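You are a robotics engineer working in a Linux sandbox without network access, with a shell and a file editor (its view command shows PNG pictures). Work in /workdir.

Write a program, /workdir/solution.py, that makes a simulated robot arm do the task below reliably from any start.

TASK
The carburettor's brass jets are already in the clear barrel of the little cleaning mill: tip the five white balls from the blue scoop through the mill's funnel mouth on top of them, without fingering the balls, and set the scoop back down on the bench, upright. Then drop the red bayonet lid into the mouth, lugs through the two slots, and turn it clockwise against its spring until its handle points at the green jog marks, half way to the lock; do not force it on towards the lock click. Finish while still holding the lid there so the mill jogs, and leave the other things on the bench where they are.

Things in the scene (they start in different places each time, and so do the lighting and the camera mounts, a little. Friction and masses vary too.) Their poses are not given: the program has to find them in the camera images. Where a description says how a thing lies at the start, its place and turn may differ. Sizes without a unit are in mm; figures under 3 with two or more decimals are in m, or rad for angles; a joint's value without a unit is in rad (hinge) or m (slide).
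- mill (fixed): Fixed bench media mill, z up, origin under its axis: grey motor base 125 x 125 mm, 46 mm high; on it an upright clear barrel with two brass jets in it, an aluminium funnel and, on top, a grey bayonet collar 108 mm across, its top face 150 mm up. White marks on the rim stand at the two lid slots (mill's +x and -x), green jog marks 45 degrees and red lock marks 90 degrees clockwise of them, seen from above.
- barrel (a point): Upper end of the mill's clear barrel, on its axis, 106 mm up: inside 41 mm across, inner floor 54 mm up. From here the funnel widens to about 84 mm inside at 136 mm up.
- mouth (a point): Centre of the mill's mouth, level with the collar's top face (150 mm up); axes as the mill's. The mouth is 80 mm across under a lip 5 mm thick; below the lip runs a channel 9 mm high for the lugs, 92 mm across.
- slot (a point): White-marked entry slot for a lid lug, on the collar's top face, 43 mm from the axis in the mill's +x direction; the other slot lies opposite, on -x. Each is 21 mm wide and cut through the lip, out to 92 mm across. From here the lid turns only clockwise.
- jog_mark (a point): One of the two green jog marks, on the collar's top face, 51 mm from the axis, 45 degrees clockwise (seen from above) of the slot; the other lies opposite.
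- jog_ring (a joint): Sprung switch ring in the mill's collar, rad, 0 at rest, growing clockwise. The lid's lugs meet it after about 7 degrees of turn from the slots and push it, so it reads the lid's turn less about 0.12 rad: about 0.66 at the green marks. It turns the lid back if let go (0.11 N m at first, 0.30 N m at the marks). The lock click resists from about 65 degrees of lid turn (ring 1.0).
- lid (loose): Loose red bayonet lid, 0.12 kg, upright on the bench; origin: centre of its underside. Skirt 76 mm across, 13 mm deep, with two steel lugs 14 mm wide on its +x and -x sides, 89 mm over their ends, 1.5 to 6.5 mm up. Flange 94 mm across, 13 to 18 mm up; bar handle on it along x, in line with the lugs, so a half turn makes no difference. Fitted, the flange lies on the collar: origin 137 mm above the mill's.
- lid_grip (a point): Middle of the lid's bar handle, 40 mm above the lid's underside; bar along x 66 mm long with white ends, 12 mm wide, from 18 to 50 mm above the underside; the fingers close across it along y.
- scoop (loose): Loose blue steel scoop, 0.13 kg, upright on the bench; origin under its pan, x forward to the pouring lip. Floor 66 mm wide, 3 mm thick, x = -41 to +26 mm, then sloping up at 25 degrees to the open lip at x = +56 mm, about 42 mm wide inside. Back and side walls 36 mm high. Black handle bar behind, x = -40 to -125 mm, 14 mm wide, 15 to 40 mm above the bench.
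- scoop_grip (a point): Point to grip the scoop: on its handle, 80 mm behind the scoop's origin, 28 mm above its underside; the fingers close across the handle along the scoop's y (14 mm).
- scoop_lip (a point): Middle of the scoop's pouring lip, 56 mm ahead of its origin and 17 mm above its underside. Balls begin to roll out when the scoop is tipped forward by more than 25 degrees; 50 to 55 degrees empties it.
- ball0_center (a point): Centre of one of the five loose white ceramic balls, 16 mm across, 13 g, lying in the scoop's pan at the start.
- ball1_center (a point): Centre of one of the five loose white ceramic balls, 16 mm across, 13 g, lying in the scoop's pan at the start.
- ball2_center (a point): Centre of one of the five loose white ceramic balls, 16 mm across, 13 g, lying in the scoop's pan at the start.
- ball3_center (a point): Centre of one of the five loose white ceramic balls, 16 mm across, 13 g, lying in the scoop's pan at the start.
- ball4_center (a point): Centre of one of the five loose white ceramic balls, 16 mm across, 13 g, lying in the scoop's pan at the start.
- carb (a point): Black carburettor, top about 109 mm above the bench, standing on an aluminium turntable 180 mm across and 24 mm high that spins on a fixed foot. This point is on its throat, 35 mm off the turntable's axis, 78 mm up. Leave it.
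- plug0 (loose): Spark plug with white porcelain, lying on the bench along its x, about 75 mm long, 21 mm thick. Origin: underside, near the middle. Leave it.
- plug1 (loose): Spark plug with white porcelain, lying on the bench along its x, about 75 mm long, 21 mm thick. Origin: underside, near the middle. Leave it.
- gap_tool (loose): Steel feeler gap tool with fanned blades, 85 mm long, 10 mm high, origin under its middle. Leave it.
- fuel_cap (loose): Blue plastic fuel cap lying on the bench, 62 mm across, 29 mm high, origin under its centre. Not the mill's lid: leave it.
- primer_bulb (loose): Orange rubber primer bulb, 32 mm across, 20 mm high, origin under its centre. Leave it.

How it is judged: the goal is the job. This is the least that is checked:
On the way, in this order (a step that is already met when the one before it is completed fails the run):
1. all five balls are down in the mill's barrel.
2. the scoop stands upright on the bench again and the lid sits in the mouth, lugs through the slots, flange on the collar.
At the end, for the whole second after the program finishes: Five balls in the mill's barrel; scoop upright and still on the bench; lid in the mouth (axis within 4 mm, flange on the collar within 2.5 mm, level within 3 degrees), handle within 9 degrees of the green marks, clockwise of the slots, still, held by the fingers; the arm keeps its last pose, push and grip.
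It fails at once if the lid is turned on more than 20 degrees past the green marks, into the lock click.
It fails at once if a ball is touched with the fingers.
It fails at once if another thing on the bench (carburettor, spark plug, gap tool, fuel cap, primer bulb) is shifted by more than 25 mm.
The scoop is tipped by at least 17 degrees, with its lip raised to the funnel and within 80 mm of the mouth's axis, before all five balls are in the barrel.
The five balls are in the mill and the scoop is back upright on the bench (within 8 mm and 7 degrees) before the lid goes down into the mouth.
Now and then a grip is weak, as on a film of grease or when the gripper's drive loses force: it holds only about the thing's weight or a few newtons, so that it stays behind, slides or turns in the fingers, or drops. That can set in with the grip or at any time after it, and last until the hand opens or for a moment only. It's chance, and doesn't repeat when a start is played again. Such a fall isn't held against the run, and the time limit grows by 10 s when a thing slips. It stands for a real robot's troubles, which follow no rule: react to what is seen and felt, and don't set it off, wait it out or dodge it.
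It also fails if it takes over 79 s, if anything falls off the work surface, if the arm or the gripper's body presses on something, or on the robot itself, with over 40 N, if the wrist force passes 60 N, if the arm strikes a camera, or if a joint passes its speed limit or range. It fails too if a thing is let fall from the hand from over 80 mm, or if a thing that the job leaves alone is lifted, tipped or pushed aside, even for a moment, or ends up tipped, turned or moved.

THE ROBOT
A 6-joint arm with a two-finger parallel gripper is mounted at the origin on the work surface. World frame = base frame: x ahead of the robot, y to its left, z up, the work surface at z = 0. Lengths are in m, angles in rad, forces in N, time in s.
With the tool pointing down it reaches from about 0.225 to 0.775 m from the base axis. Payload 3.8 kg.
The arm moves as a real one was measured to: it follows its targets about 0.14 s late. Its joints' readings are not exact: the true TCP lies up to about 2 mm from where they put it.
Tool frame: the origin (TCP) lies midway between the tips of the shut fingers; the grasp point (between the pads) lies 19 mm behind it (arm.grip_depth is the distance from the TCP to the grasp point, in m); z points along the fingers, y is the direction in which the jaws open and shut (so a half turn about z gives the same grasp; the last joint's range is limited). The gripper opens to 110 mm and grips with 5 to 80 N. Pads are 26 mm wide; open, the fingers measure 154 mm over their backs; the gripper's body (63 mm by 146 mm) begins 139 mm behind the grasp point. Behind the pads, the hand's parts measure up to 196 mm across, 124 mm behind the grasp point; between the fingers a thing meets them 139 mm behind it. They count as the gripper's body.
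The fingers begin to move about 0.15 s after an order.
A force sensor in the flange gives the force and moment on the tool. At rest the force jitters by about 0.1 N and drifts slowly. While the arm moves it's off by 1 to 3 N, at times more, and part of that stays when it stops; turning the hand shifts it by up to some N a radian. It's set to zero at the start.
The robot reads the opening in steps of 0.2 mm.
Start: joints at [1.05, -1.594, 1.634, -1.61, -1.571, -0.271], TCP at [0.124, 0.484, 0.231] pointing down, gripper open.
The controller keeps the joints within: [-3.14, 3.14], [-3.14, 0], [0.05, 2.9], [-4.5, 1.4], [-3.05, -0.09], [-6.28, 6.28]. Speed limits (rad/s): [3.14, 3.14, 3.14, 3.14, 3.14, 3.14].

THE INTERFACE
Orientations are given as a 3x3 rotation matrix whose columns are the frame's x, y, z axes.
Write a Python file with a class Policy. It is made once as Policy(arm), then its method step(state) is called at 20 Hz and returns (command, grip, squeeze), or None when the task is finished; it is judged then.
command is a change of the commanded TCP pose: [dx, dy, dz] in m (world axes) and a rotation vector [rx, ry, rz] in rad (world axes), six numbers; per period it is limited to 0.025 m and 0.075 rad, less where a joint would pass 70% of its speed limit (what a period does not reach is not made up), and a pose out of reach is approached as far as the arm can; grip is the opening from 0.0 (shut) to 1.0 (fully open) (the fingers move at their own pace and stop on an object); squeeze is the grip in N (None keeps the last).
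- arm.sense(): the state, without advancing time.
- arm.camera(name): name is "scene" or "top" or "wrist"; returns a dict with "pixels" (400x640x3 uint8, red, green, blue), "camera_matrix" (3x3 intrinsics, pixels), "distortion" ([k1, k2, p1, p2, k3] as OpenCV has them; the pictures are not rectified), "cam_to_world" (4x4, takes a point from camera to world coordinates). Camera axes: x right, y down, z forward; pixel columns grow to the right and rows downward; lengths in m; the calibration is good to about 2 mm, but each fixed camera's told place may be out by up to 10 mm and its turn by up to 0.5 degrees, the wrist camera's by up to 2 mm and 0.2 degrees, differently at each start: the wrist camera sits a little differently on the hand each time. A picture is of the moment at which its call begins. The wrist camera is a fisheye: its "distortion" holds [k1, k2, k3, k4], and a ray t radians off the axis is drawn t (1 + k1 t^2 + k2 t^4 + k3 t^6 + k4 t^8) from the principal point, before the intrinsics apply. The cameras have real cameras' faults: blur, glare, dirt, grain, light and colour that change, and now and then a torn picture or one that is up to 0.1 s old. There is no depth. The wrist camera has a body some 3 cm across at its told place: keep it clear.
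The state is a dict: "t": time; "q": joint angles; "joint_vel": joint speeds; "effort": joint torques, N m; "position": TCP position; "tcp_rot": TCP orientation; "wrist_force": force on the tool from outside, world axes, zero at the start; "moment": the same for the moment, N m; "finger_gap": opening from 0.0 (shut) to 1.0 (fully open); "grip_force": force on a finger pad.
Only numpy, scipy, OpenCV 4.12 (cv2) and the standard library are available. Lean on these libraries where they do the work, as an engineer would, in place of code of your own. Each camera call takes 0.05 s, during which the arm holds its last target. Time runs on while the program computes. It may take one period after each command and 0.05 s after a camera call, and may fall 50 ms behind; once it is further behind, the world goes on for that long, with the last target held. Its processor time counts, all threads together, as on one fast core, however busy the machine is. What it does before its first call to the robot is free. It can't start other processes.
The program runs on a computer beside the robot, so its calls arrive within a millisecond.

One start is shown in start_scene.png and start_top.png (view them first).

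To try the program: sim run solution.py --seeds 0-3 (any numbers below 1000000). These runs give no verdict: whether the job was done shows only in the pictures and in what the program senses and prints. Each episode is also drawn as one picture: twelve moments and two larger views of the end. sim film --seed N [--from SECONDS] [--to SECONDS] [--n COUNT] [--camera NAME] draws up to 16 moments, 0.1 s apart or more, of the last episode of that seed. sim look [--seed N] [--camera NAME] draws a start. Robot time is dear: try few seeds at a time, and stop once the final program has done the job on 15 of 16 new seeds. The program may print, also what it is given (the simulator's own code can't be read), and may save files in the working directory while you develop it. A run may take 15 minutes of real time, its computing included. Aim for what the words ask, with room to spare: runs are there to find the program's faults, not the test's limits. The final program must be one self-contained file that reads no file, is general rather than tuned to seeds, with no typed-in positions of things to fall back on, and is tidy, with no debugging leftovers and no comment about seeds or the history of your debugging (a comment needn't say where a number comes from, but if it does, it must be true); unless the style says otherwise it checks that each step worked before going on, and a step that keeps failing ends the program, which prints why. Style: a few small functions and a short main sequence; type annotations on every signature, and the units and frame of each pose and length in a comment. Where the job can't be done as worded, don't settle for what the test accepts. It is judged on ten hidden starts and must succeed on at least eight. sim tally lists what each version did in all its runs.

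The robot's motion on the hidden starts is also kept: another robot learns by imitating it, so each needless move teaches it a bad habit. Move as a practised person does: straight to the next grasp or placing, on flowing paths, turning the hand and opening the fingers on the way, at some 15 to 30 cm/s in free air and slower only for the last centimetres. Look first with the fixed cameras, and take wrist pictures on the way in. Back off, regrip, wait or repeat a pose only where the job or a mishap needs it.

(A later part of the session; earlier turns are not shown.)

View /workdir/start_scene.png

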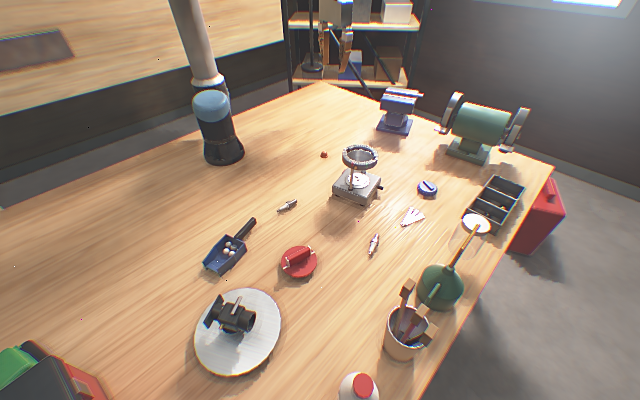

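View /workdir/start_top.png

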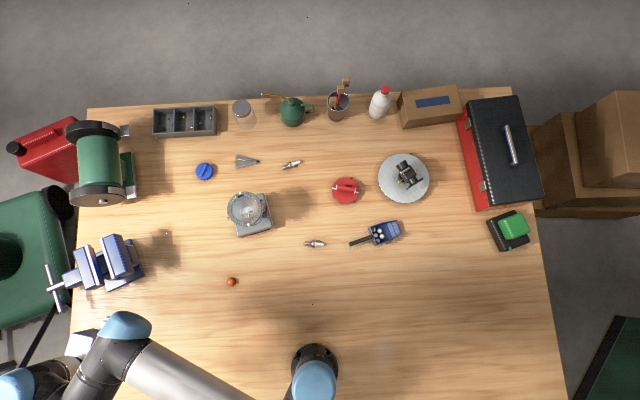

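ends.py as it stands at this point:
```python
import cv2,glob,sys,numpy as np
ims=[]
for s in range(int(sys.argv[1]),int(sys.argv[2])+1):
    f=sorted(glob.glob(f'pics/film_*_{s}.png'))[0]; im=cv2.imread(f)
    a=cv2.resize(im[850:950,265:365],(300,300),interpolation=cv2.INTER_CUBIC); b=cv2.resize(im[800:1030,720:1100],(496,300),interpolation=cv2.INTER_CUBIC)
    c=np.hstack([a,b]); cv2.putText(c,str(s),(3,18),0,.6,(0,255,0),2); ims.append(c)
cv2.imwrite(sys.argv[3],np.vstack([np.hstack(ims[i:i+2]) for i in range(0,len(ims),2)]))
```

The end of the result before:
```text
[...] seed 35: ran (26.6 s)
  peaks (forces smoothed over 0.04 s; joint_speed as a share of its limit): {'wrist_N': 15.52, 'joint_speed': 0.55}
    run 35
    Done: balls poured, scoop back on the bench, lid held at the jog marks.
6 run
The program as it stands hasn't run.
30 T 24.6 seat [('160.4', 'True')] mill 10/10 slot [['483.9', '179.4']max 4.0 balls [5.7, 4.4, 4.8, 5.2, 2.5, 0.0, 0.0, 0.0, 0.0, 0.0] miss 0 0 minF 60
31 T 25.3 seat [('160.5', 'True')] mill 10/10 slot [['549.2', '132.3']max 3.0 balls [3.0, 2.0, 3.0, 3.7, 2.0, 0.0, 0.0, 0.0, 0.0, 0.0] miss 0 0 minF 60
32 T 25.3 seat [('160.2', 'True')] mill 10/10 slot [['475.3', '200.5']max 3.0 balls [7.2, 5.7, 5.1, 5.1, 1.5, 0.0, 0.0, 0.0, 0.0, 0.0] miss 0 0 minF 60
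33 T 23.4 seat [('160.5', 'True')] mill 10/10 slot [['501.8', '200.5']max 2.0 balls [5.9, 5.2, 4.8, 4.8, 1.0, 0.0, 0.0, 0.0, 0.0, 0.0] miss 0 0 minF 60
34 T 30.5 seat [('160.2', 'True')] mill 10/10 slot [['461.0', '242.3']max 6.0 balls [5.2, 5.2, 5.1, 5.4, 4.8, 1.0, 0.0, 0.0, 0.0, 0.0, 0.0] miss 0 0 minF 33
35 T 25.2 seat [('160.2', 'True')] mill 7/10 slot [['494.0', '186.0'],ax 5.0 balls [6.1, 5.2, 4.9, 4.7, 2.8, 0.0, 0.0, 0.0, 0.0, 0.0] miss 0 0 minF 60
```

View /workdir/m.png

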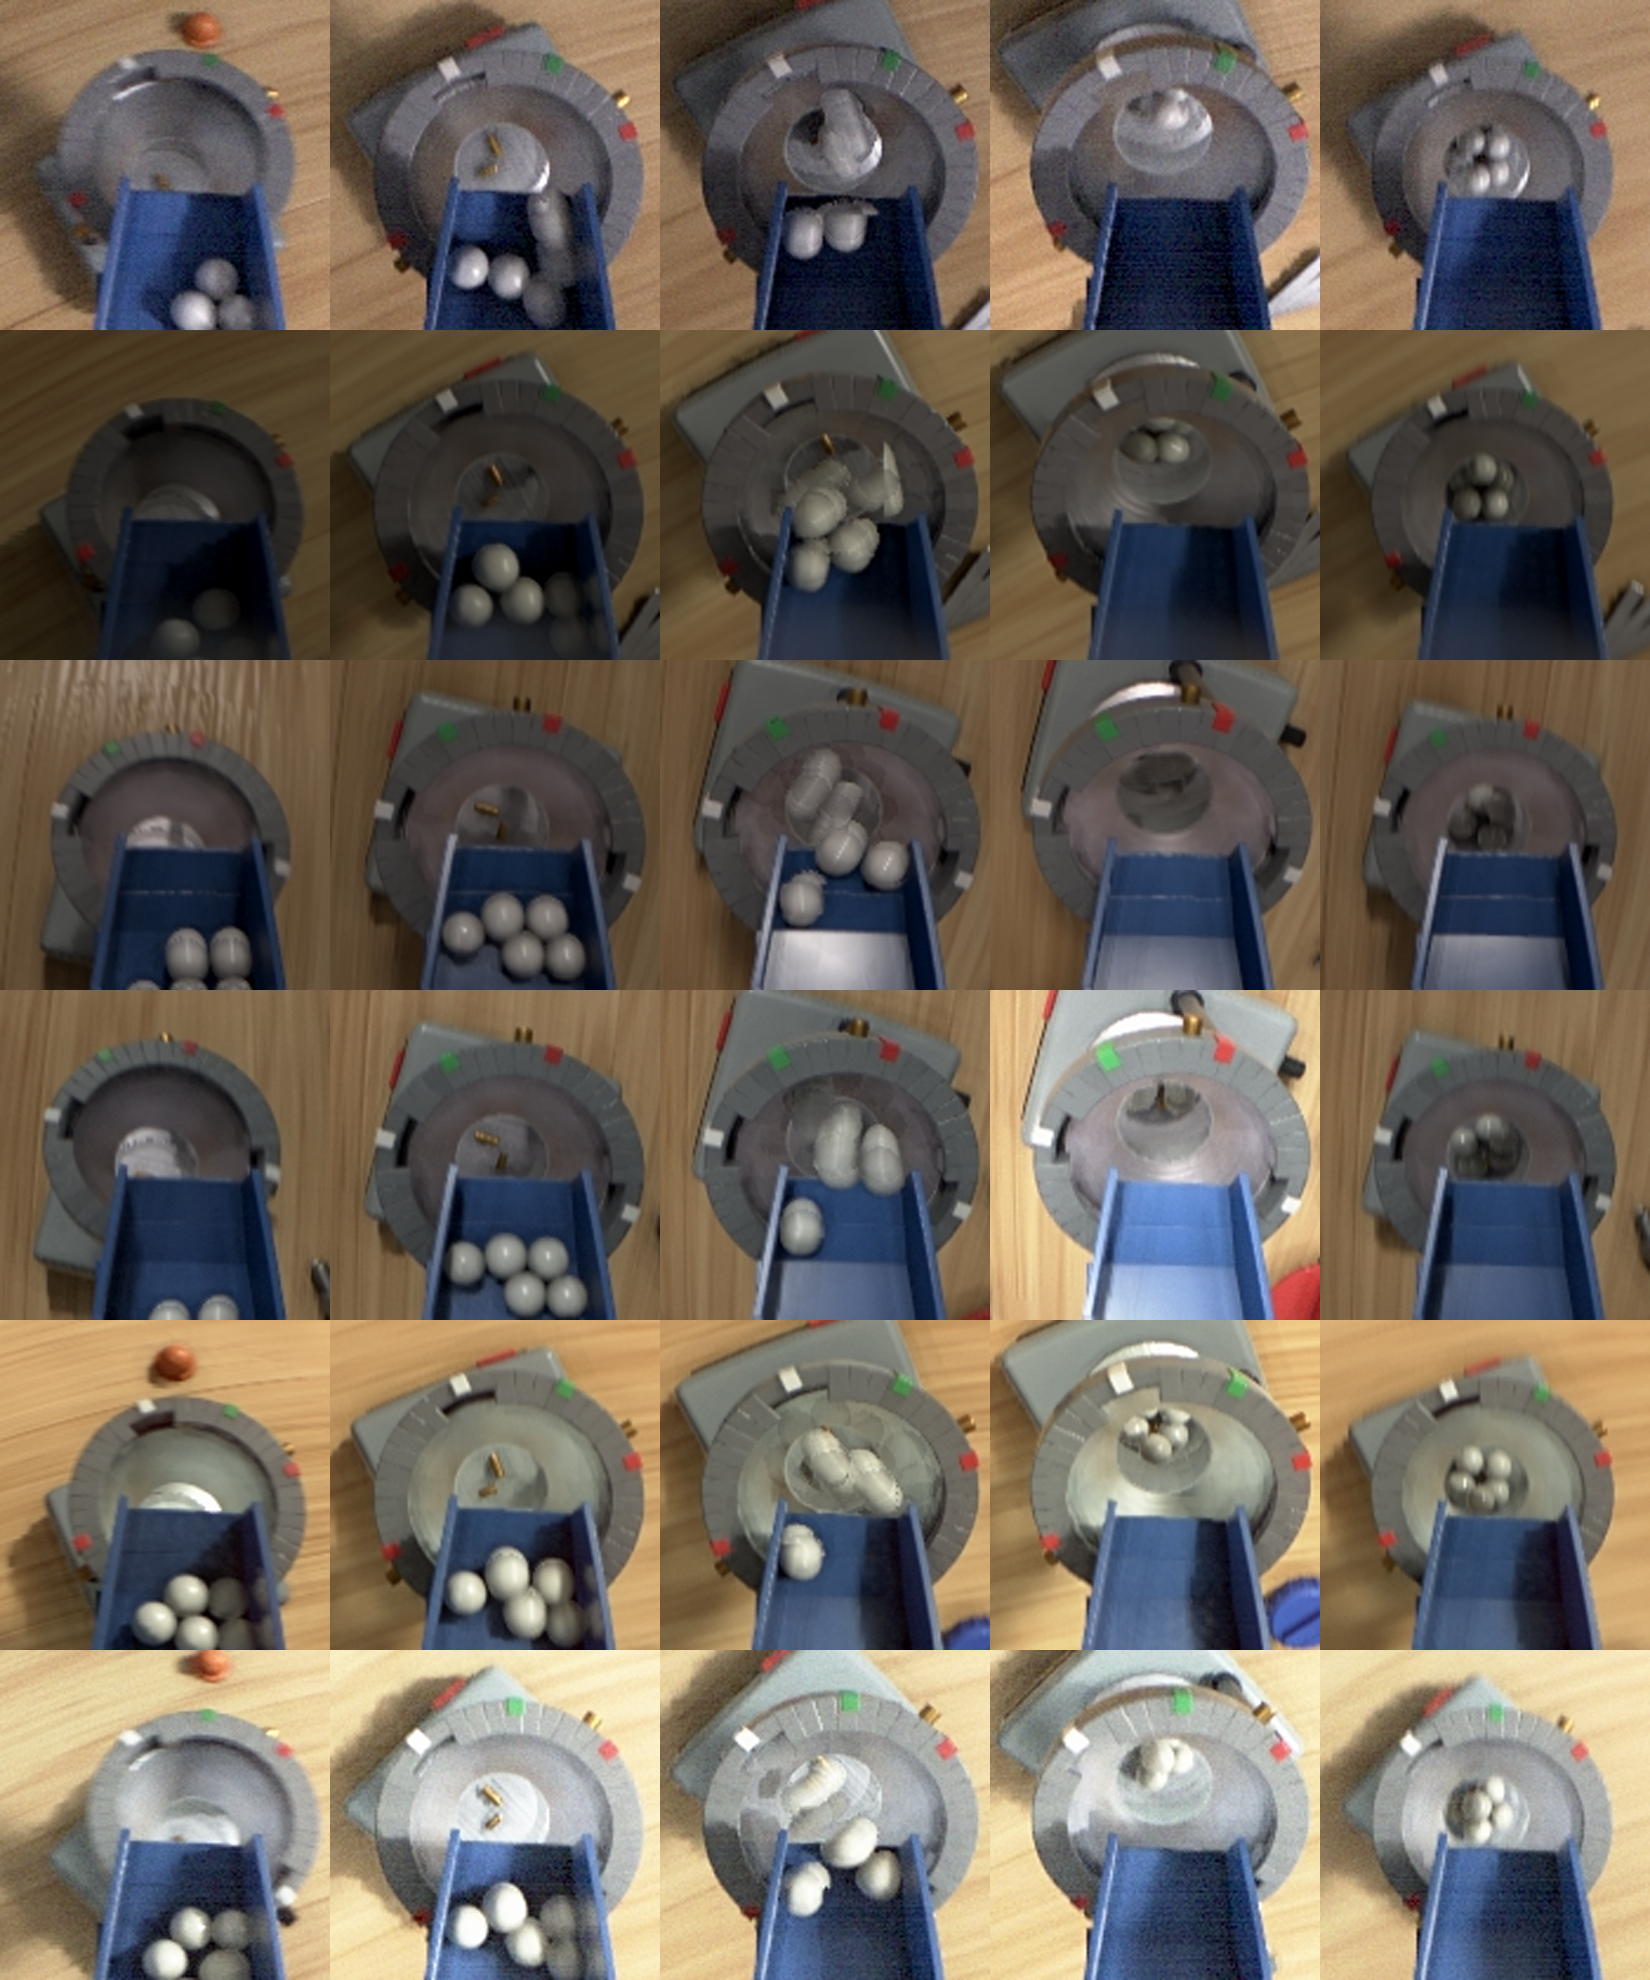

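```bash
cd /workdir; sim tally | tail -3
```

```text
version 10, solution.py: 16 runs, on seeds 1000-1015; peak wrist force 22 N, highest fall 96 mm, largest shift of a thing to be left alone 0 mm
version 11, dev.py: 6 runs, on seeds 30-35; peak wrist force 18 N, highest fall 54 mm, largest shift of a thing to be left alone 0 mm
The program as it stands hasn't run.
```

```bash
cd /workdir; sim run solution.py --seeds 2000-2007 | grep -v -E "drawn|printed"; sim run solution.py --seeds 2008-2015 | grep -v -E "drawn|printed"; sim tally | tail -1; python3 ends.py 2000 2015 m2.png; python3 - <<'E'
import cv2,glob,numpy as np
ims=[]
for s in range(2000,2016):
    im=cv2.imread(sorted(glob.glob(f'pics/film_*_{s}.png'))[0])
    c=cv2.resize(np.hstack([im[65:215,70:240],im[515:665,970:1140]]),None,fx=1.9,fy=1.9,interpolation=cv2.INTER_CUBIC); cv2.putText(c,str(s),(3,18),0,.6,(0,255,0),2); ims.append(c)
ims+=[ims[0]*0]*2
cv2.imwrite('m.png',np.vstack([np.hstack(ims[i:i+3]) for i in range(0,18,3)]))
E
```

View /workdir/m2.png

View /workdir/m.png

```text
seed 2000: ran (30.9 s)
  peaks (forces smoothed over 0.04 s; joint_speed as a share of its limit): {'wrist_N': 11.47, 'joint_speed': 0.54}
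    Done: balls poured, scoop back on the bench, lid held at the jog marks.
seed 2001: ran (25.9 s)
  peaks (forces smoothed over 0.04 s; joint_speed as a share of its limit): {'wrist_N': 18.94, 'joint_speed': 0.34}
    Done: balls poured, scoop back on the bench, lid held at the jog marks.
seed 2002: ran (27.6 s)
  peaks (forces smoothed over 0.04 s; joint_speed as a share of its limit): {'wrist_N': 14.7, 'joint_speed': 0.56}
    Done: balls poured, scoop back on the bench, lid held at the jog marks.
seed 2003: ran (27.5 s)
  peaks (forces smoothed over 0.04 s; joint_speed as a share of its limit): {'wrist_N': 16.05, 'joint_speed': 0.48}
    Done: balls poured, scoop back on the bench, lid held at the jog marks.
seed 2004: ran (27.6 s)
  peaks (forces smoothed over 0.04 s; joint_speed as a share of its limit): {'wrist_N': 15.62, 'joint_speed': 0.43}
    Done: balls poured, scoop back on the bench, lid held at the jog marks.
seed 2005: ran (24.6 s)
  peaks (forces smoothed over 0.04 s; joint_speed as a share of its limit): {'wrist_N': 11.64, 'joint_speed': 0.51}
    Done: balls poured, scoop back on the bench, lid held at the jog marks.
seed 2006: ran (29.5 s)
  peaks (forces smoothed over 0.04 s; joint_speed as a share of its limit): {'wrist_N': 6.42, 'joint_speed': 0.49}
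    Mishap in turning the lid: the grip gave way.
    Done: balls poured, scoop back on the bench, lid held at the jog marks.
seed 2007: ran (27.2 s)
  peaks (forces smoothed over 0.04 s; joint_speed as a share of its limit): {'wrist_N': 15.22, 'joint_speed': 0.55}
    Done: balls poured, scoop back on the bench, lid held at the jog marks.
8 run
seed 2008: ran (25.42 s, 0.07 s of it while the program computed)
  peaks (forces smoothed over 0.04 s; joint_speed as a share of its limit): {'wrist_N': 13.31, 'joint_speed': 0.48}
    Done: balls poured, scoop back on the bench, lid held at the jog marks.
seed 2009: ran (27.87 s, 0.07 s of it while the program computed)
  peaks (forces smoothed over 0.04 s; joint_speed as a share of its limit): {'wrist_N': 22.36, 'joint_speed': 0.54}
    Done: balls poured, scoop back on the bench, lid held at the jog marks.
seed 2010: ran (27.85 s)
  peaks (forces smoothed over 0.04 s; joint_speed as a share of its limit): {'wrist_N': 19.42, 'joint_speed': 0.51}
    Done: balls poured, scoop back on the bench, lid held at the jog marks.
seed 2011: ran (35.15 s)
  peaks (forces smoothed over 0.04 s; joint_speed as a share of its limit): {'wrist_N': 17.95, 'joint_speed': 0.42}
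    Mishap in pouring: the scoop turned in the fingers.
    Done: balls poured, scoop back on the bench, lid held at the jog marks.
seed 2012: ran (26.6 s)
  peaks (forces smoothed over 0.04 s; joint_speed as a share of its limit): {'wrist_N': 15.59, 'joint_speed': 0.5}
    Done: balls poured, scoop back on the bench, lid held at the jog marks.
seed 2013: ran (25.3 s)
  peaks (forces smoothed over 0.04 s; joint_speed as a share of its limit): {'wrist_N': 16.89, 'joint_speed': 0.53}
    Done: balls poured, scoop back on the bench, lid held at the jog marks.
seed 2014: ran (26.5 s)
  peaks (forces smoothed over 0.04 s; joint_speed as a share of its limit): {'wrist_N': 17.17, 'joint_speed': 0.49}
    Done: balls poured, scoop back on the bench, lid held at the jog marks.
seed 2015: ran (24.5 s)
  peaks (forces smoothed over 0.04 s; joint_speed as a share of its limit): {'wrist_N': 16.91, 'joint_speed': 0.49}
    Done: balls poured, scoop back on the bench, lid held at the jog marks.
8 run
version 12, solution.py as it stands: 16 runs, on seeds 2000-2015; peak wrist force 22 N, highest fall 53 mm, largest shift of a thing to be left alone 0 mm
```

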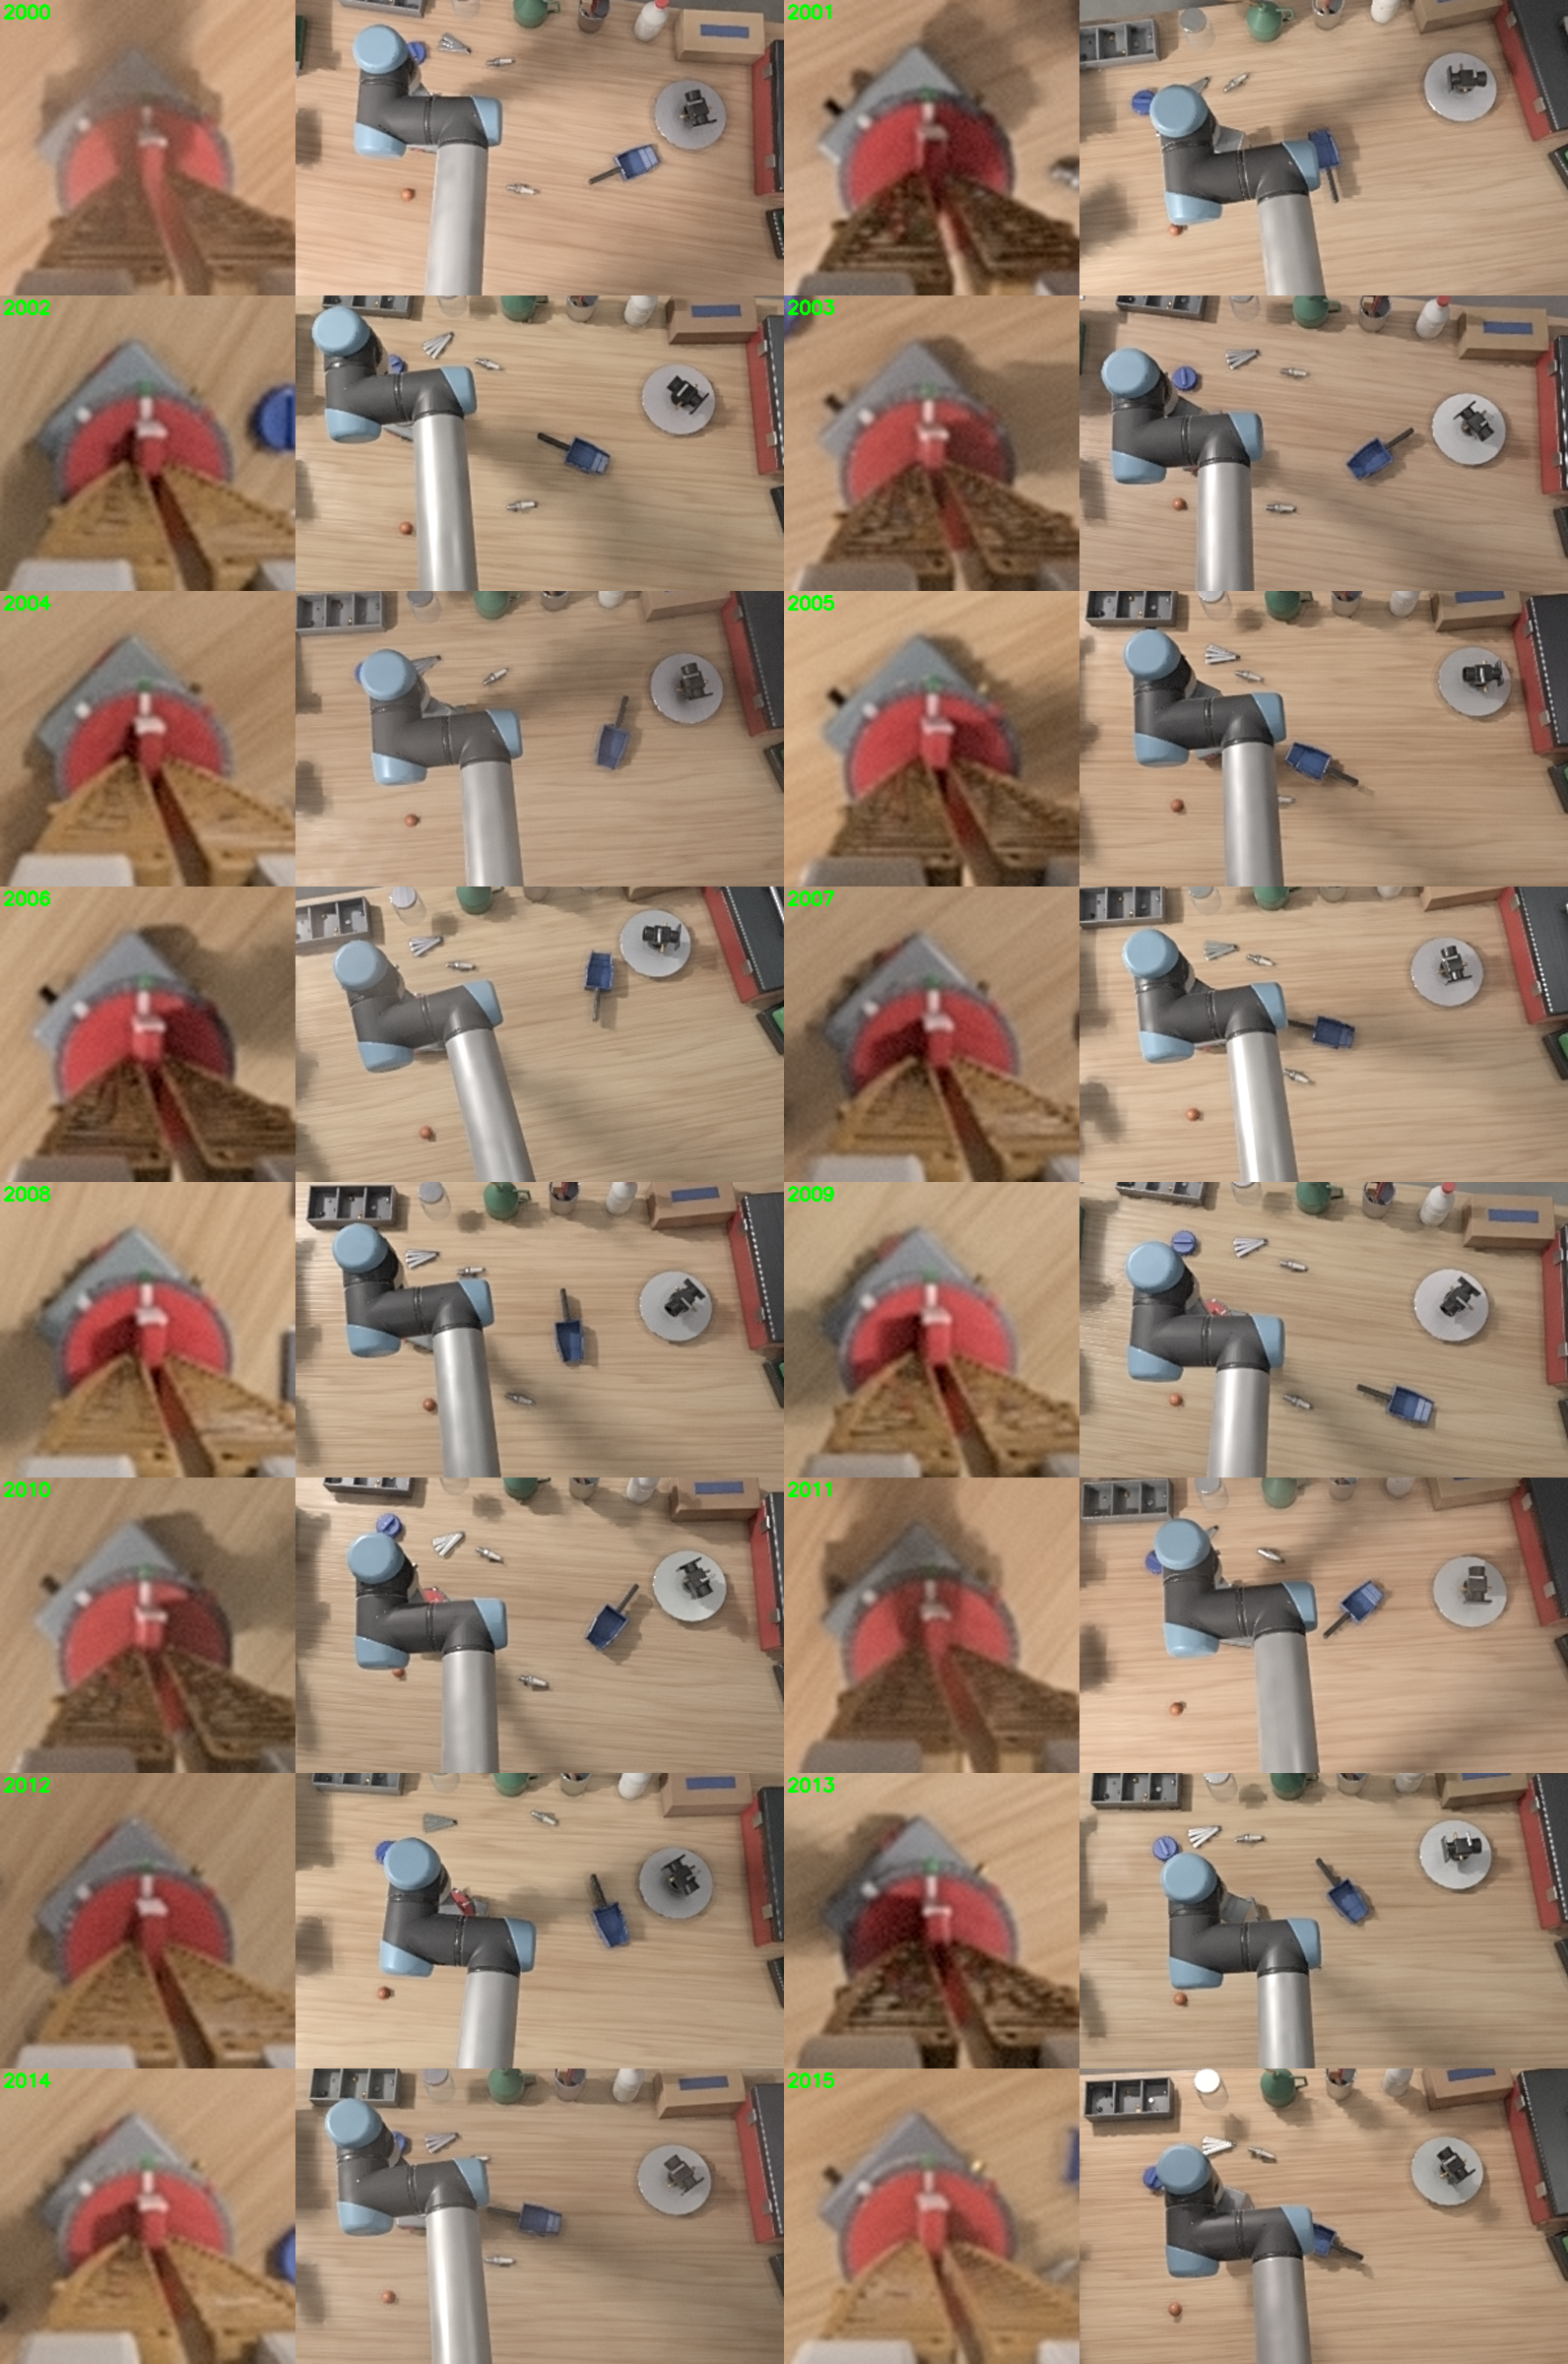

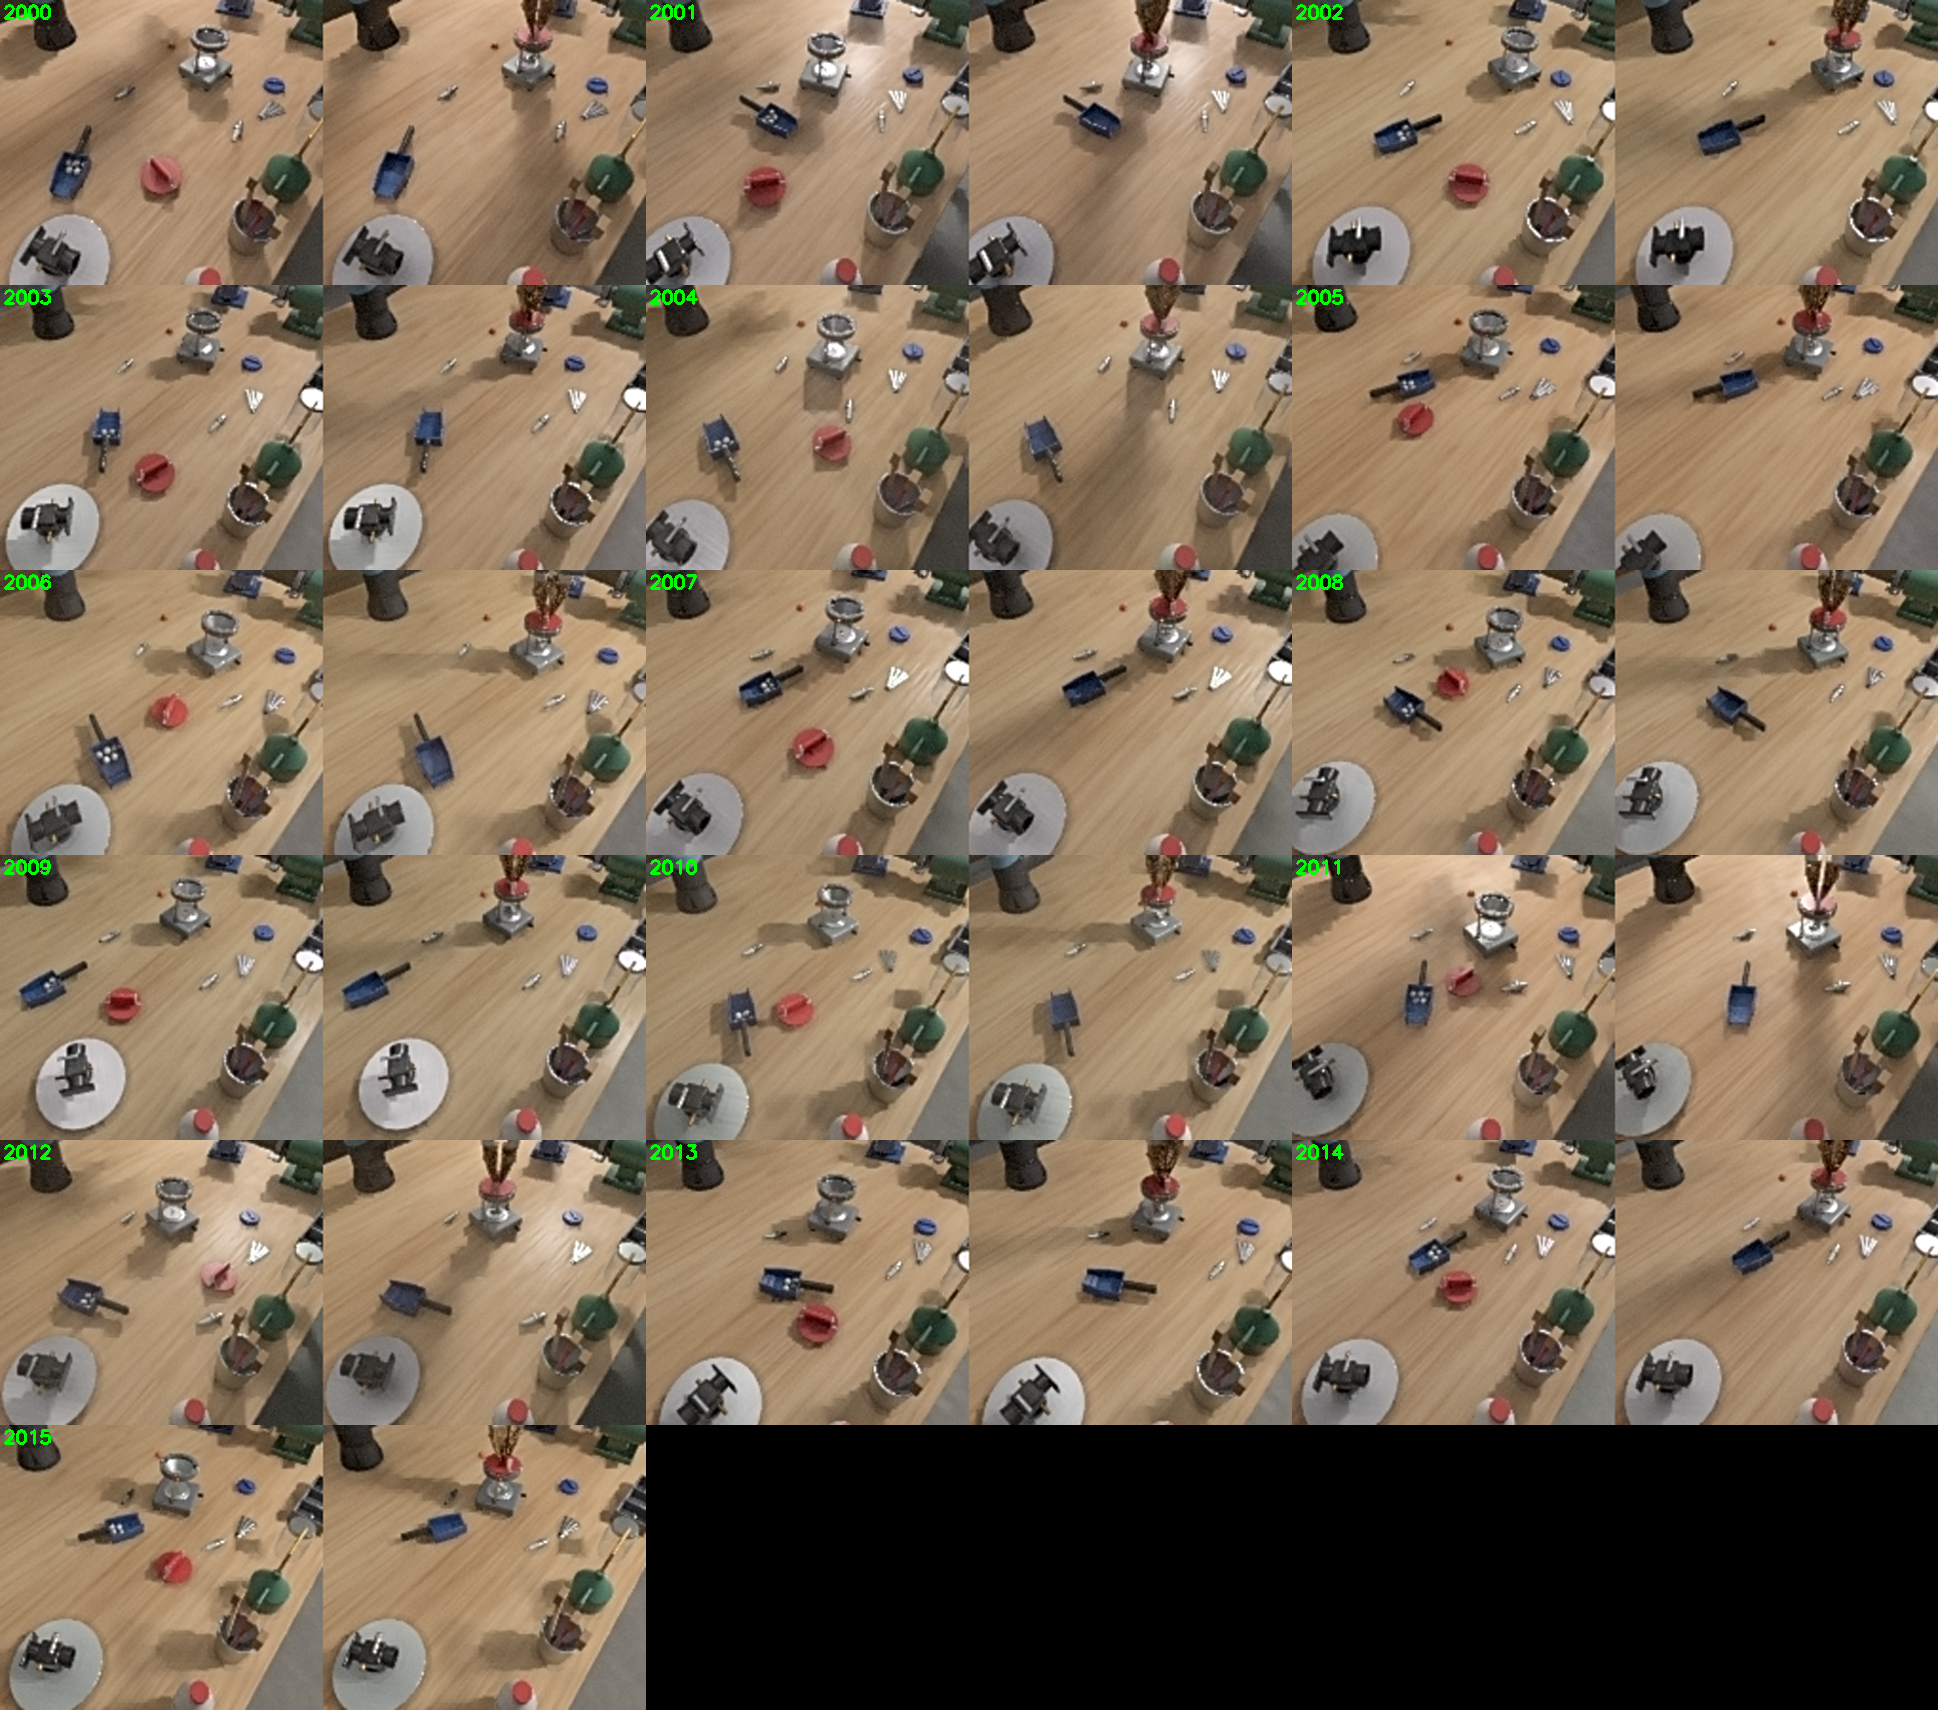

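```bash
cd /workdir; cp $(sim film --seed 2000 --from 21 --to 30 --n 16 --camera wrist | awk '{print $2}') m.png; mkdir -p dev && mv part?.py t?.py probe?.py harness.py inject.py clear.py dev.py v.py v10.py pv.py show.py summ.py prof.py ends.py data runs dev/; rm -rf __pycache__; ls; sim tally | tail -1
```

View /workdir/m.png

```text
dev
m.png
m2.png
m3.png
pics
solution.py
start_scene.png
start_top.png
version 12, solution.py as it stands: 16 runs, on seeds 2000-2015; peak wrist force 22 N, highest fall 53 mm, largest shift of a thing to be left alone 0 mm
```

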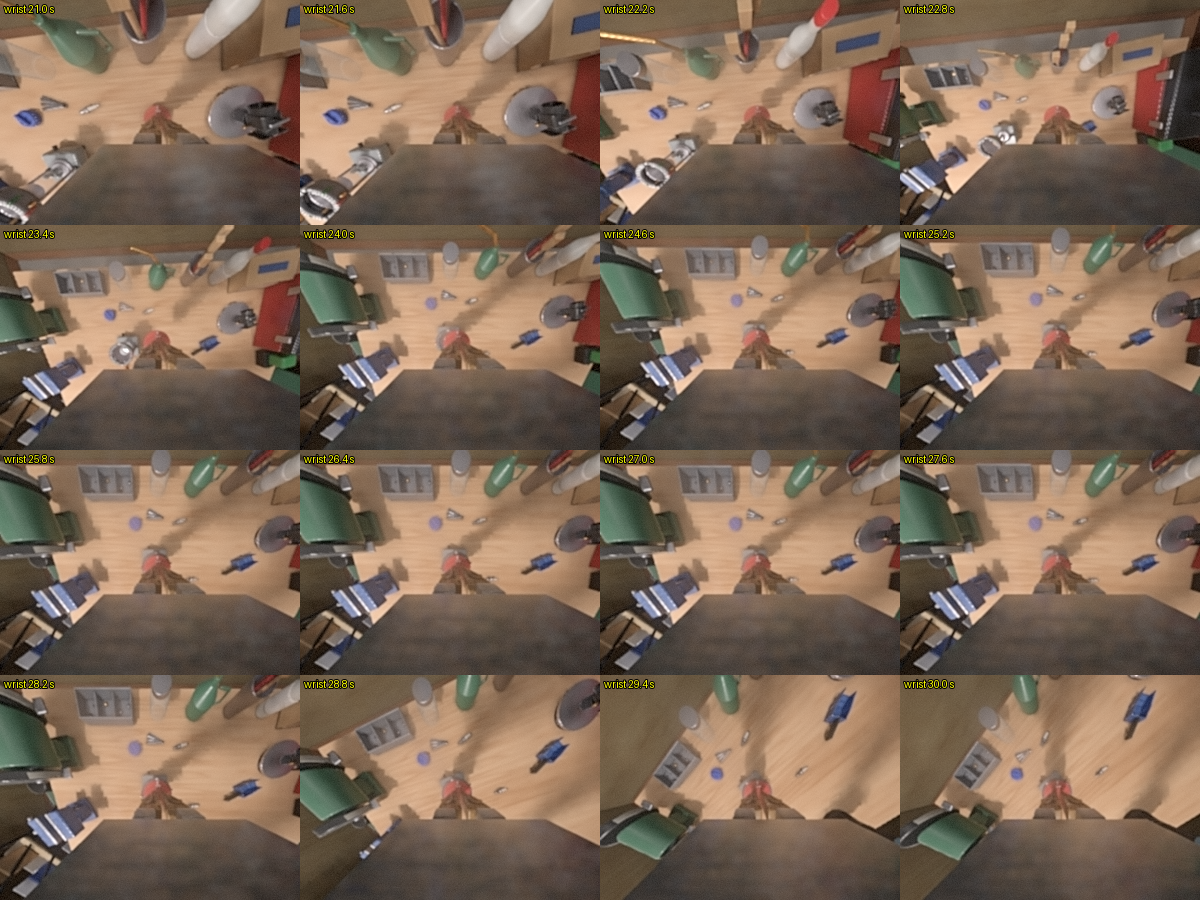

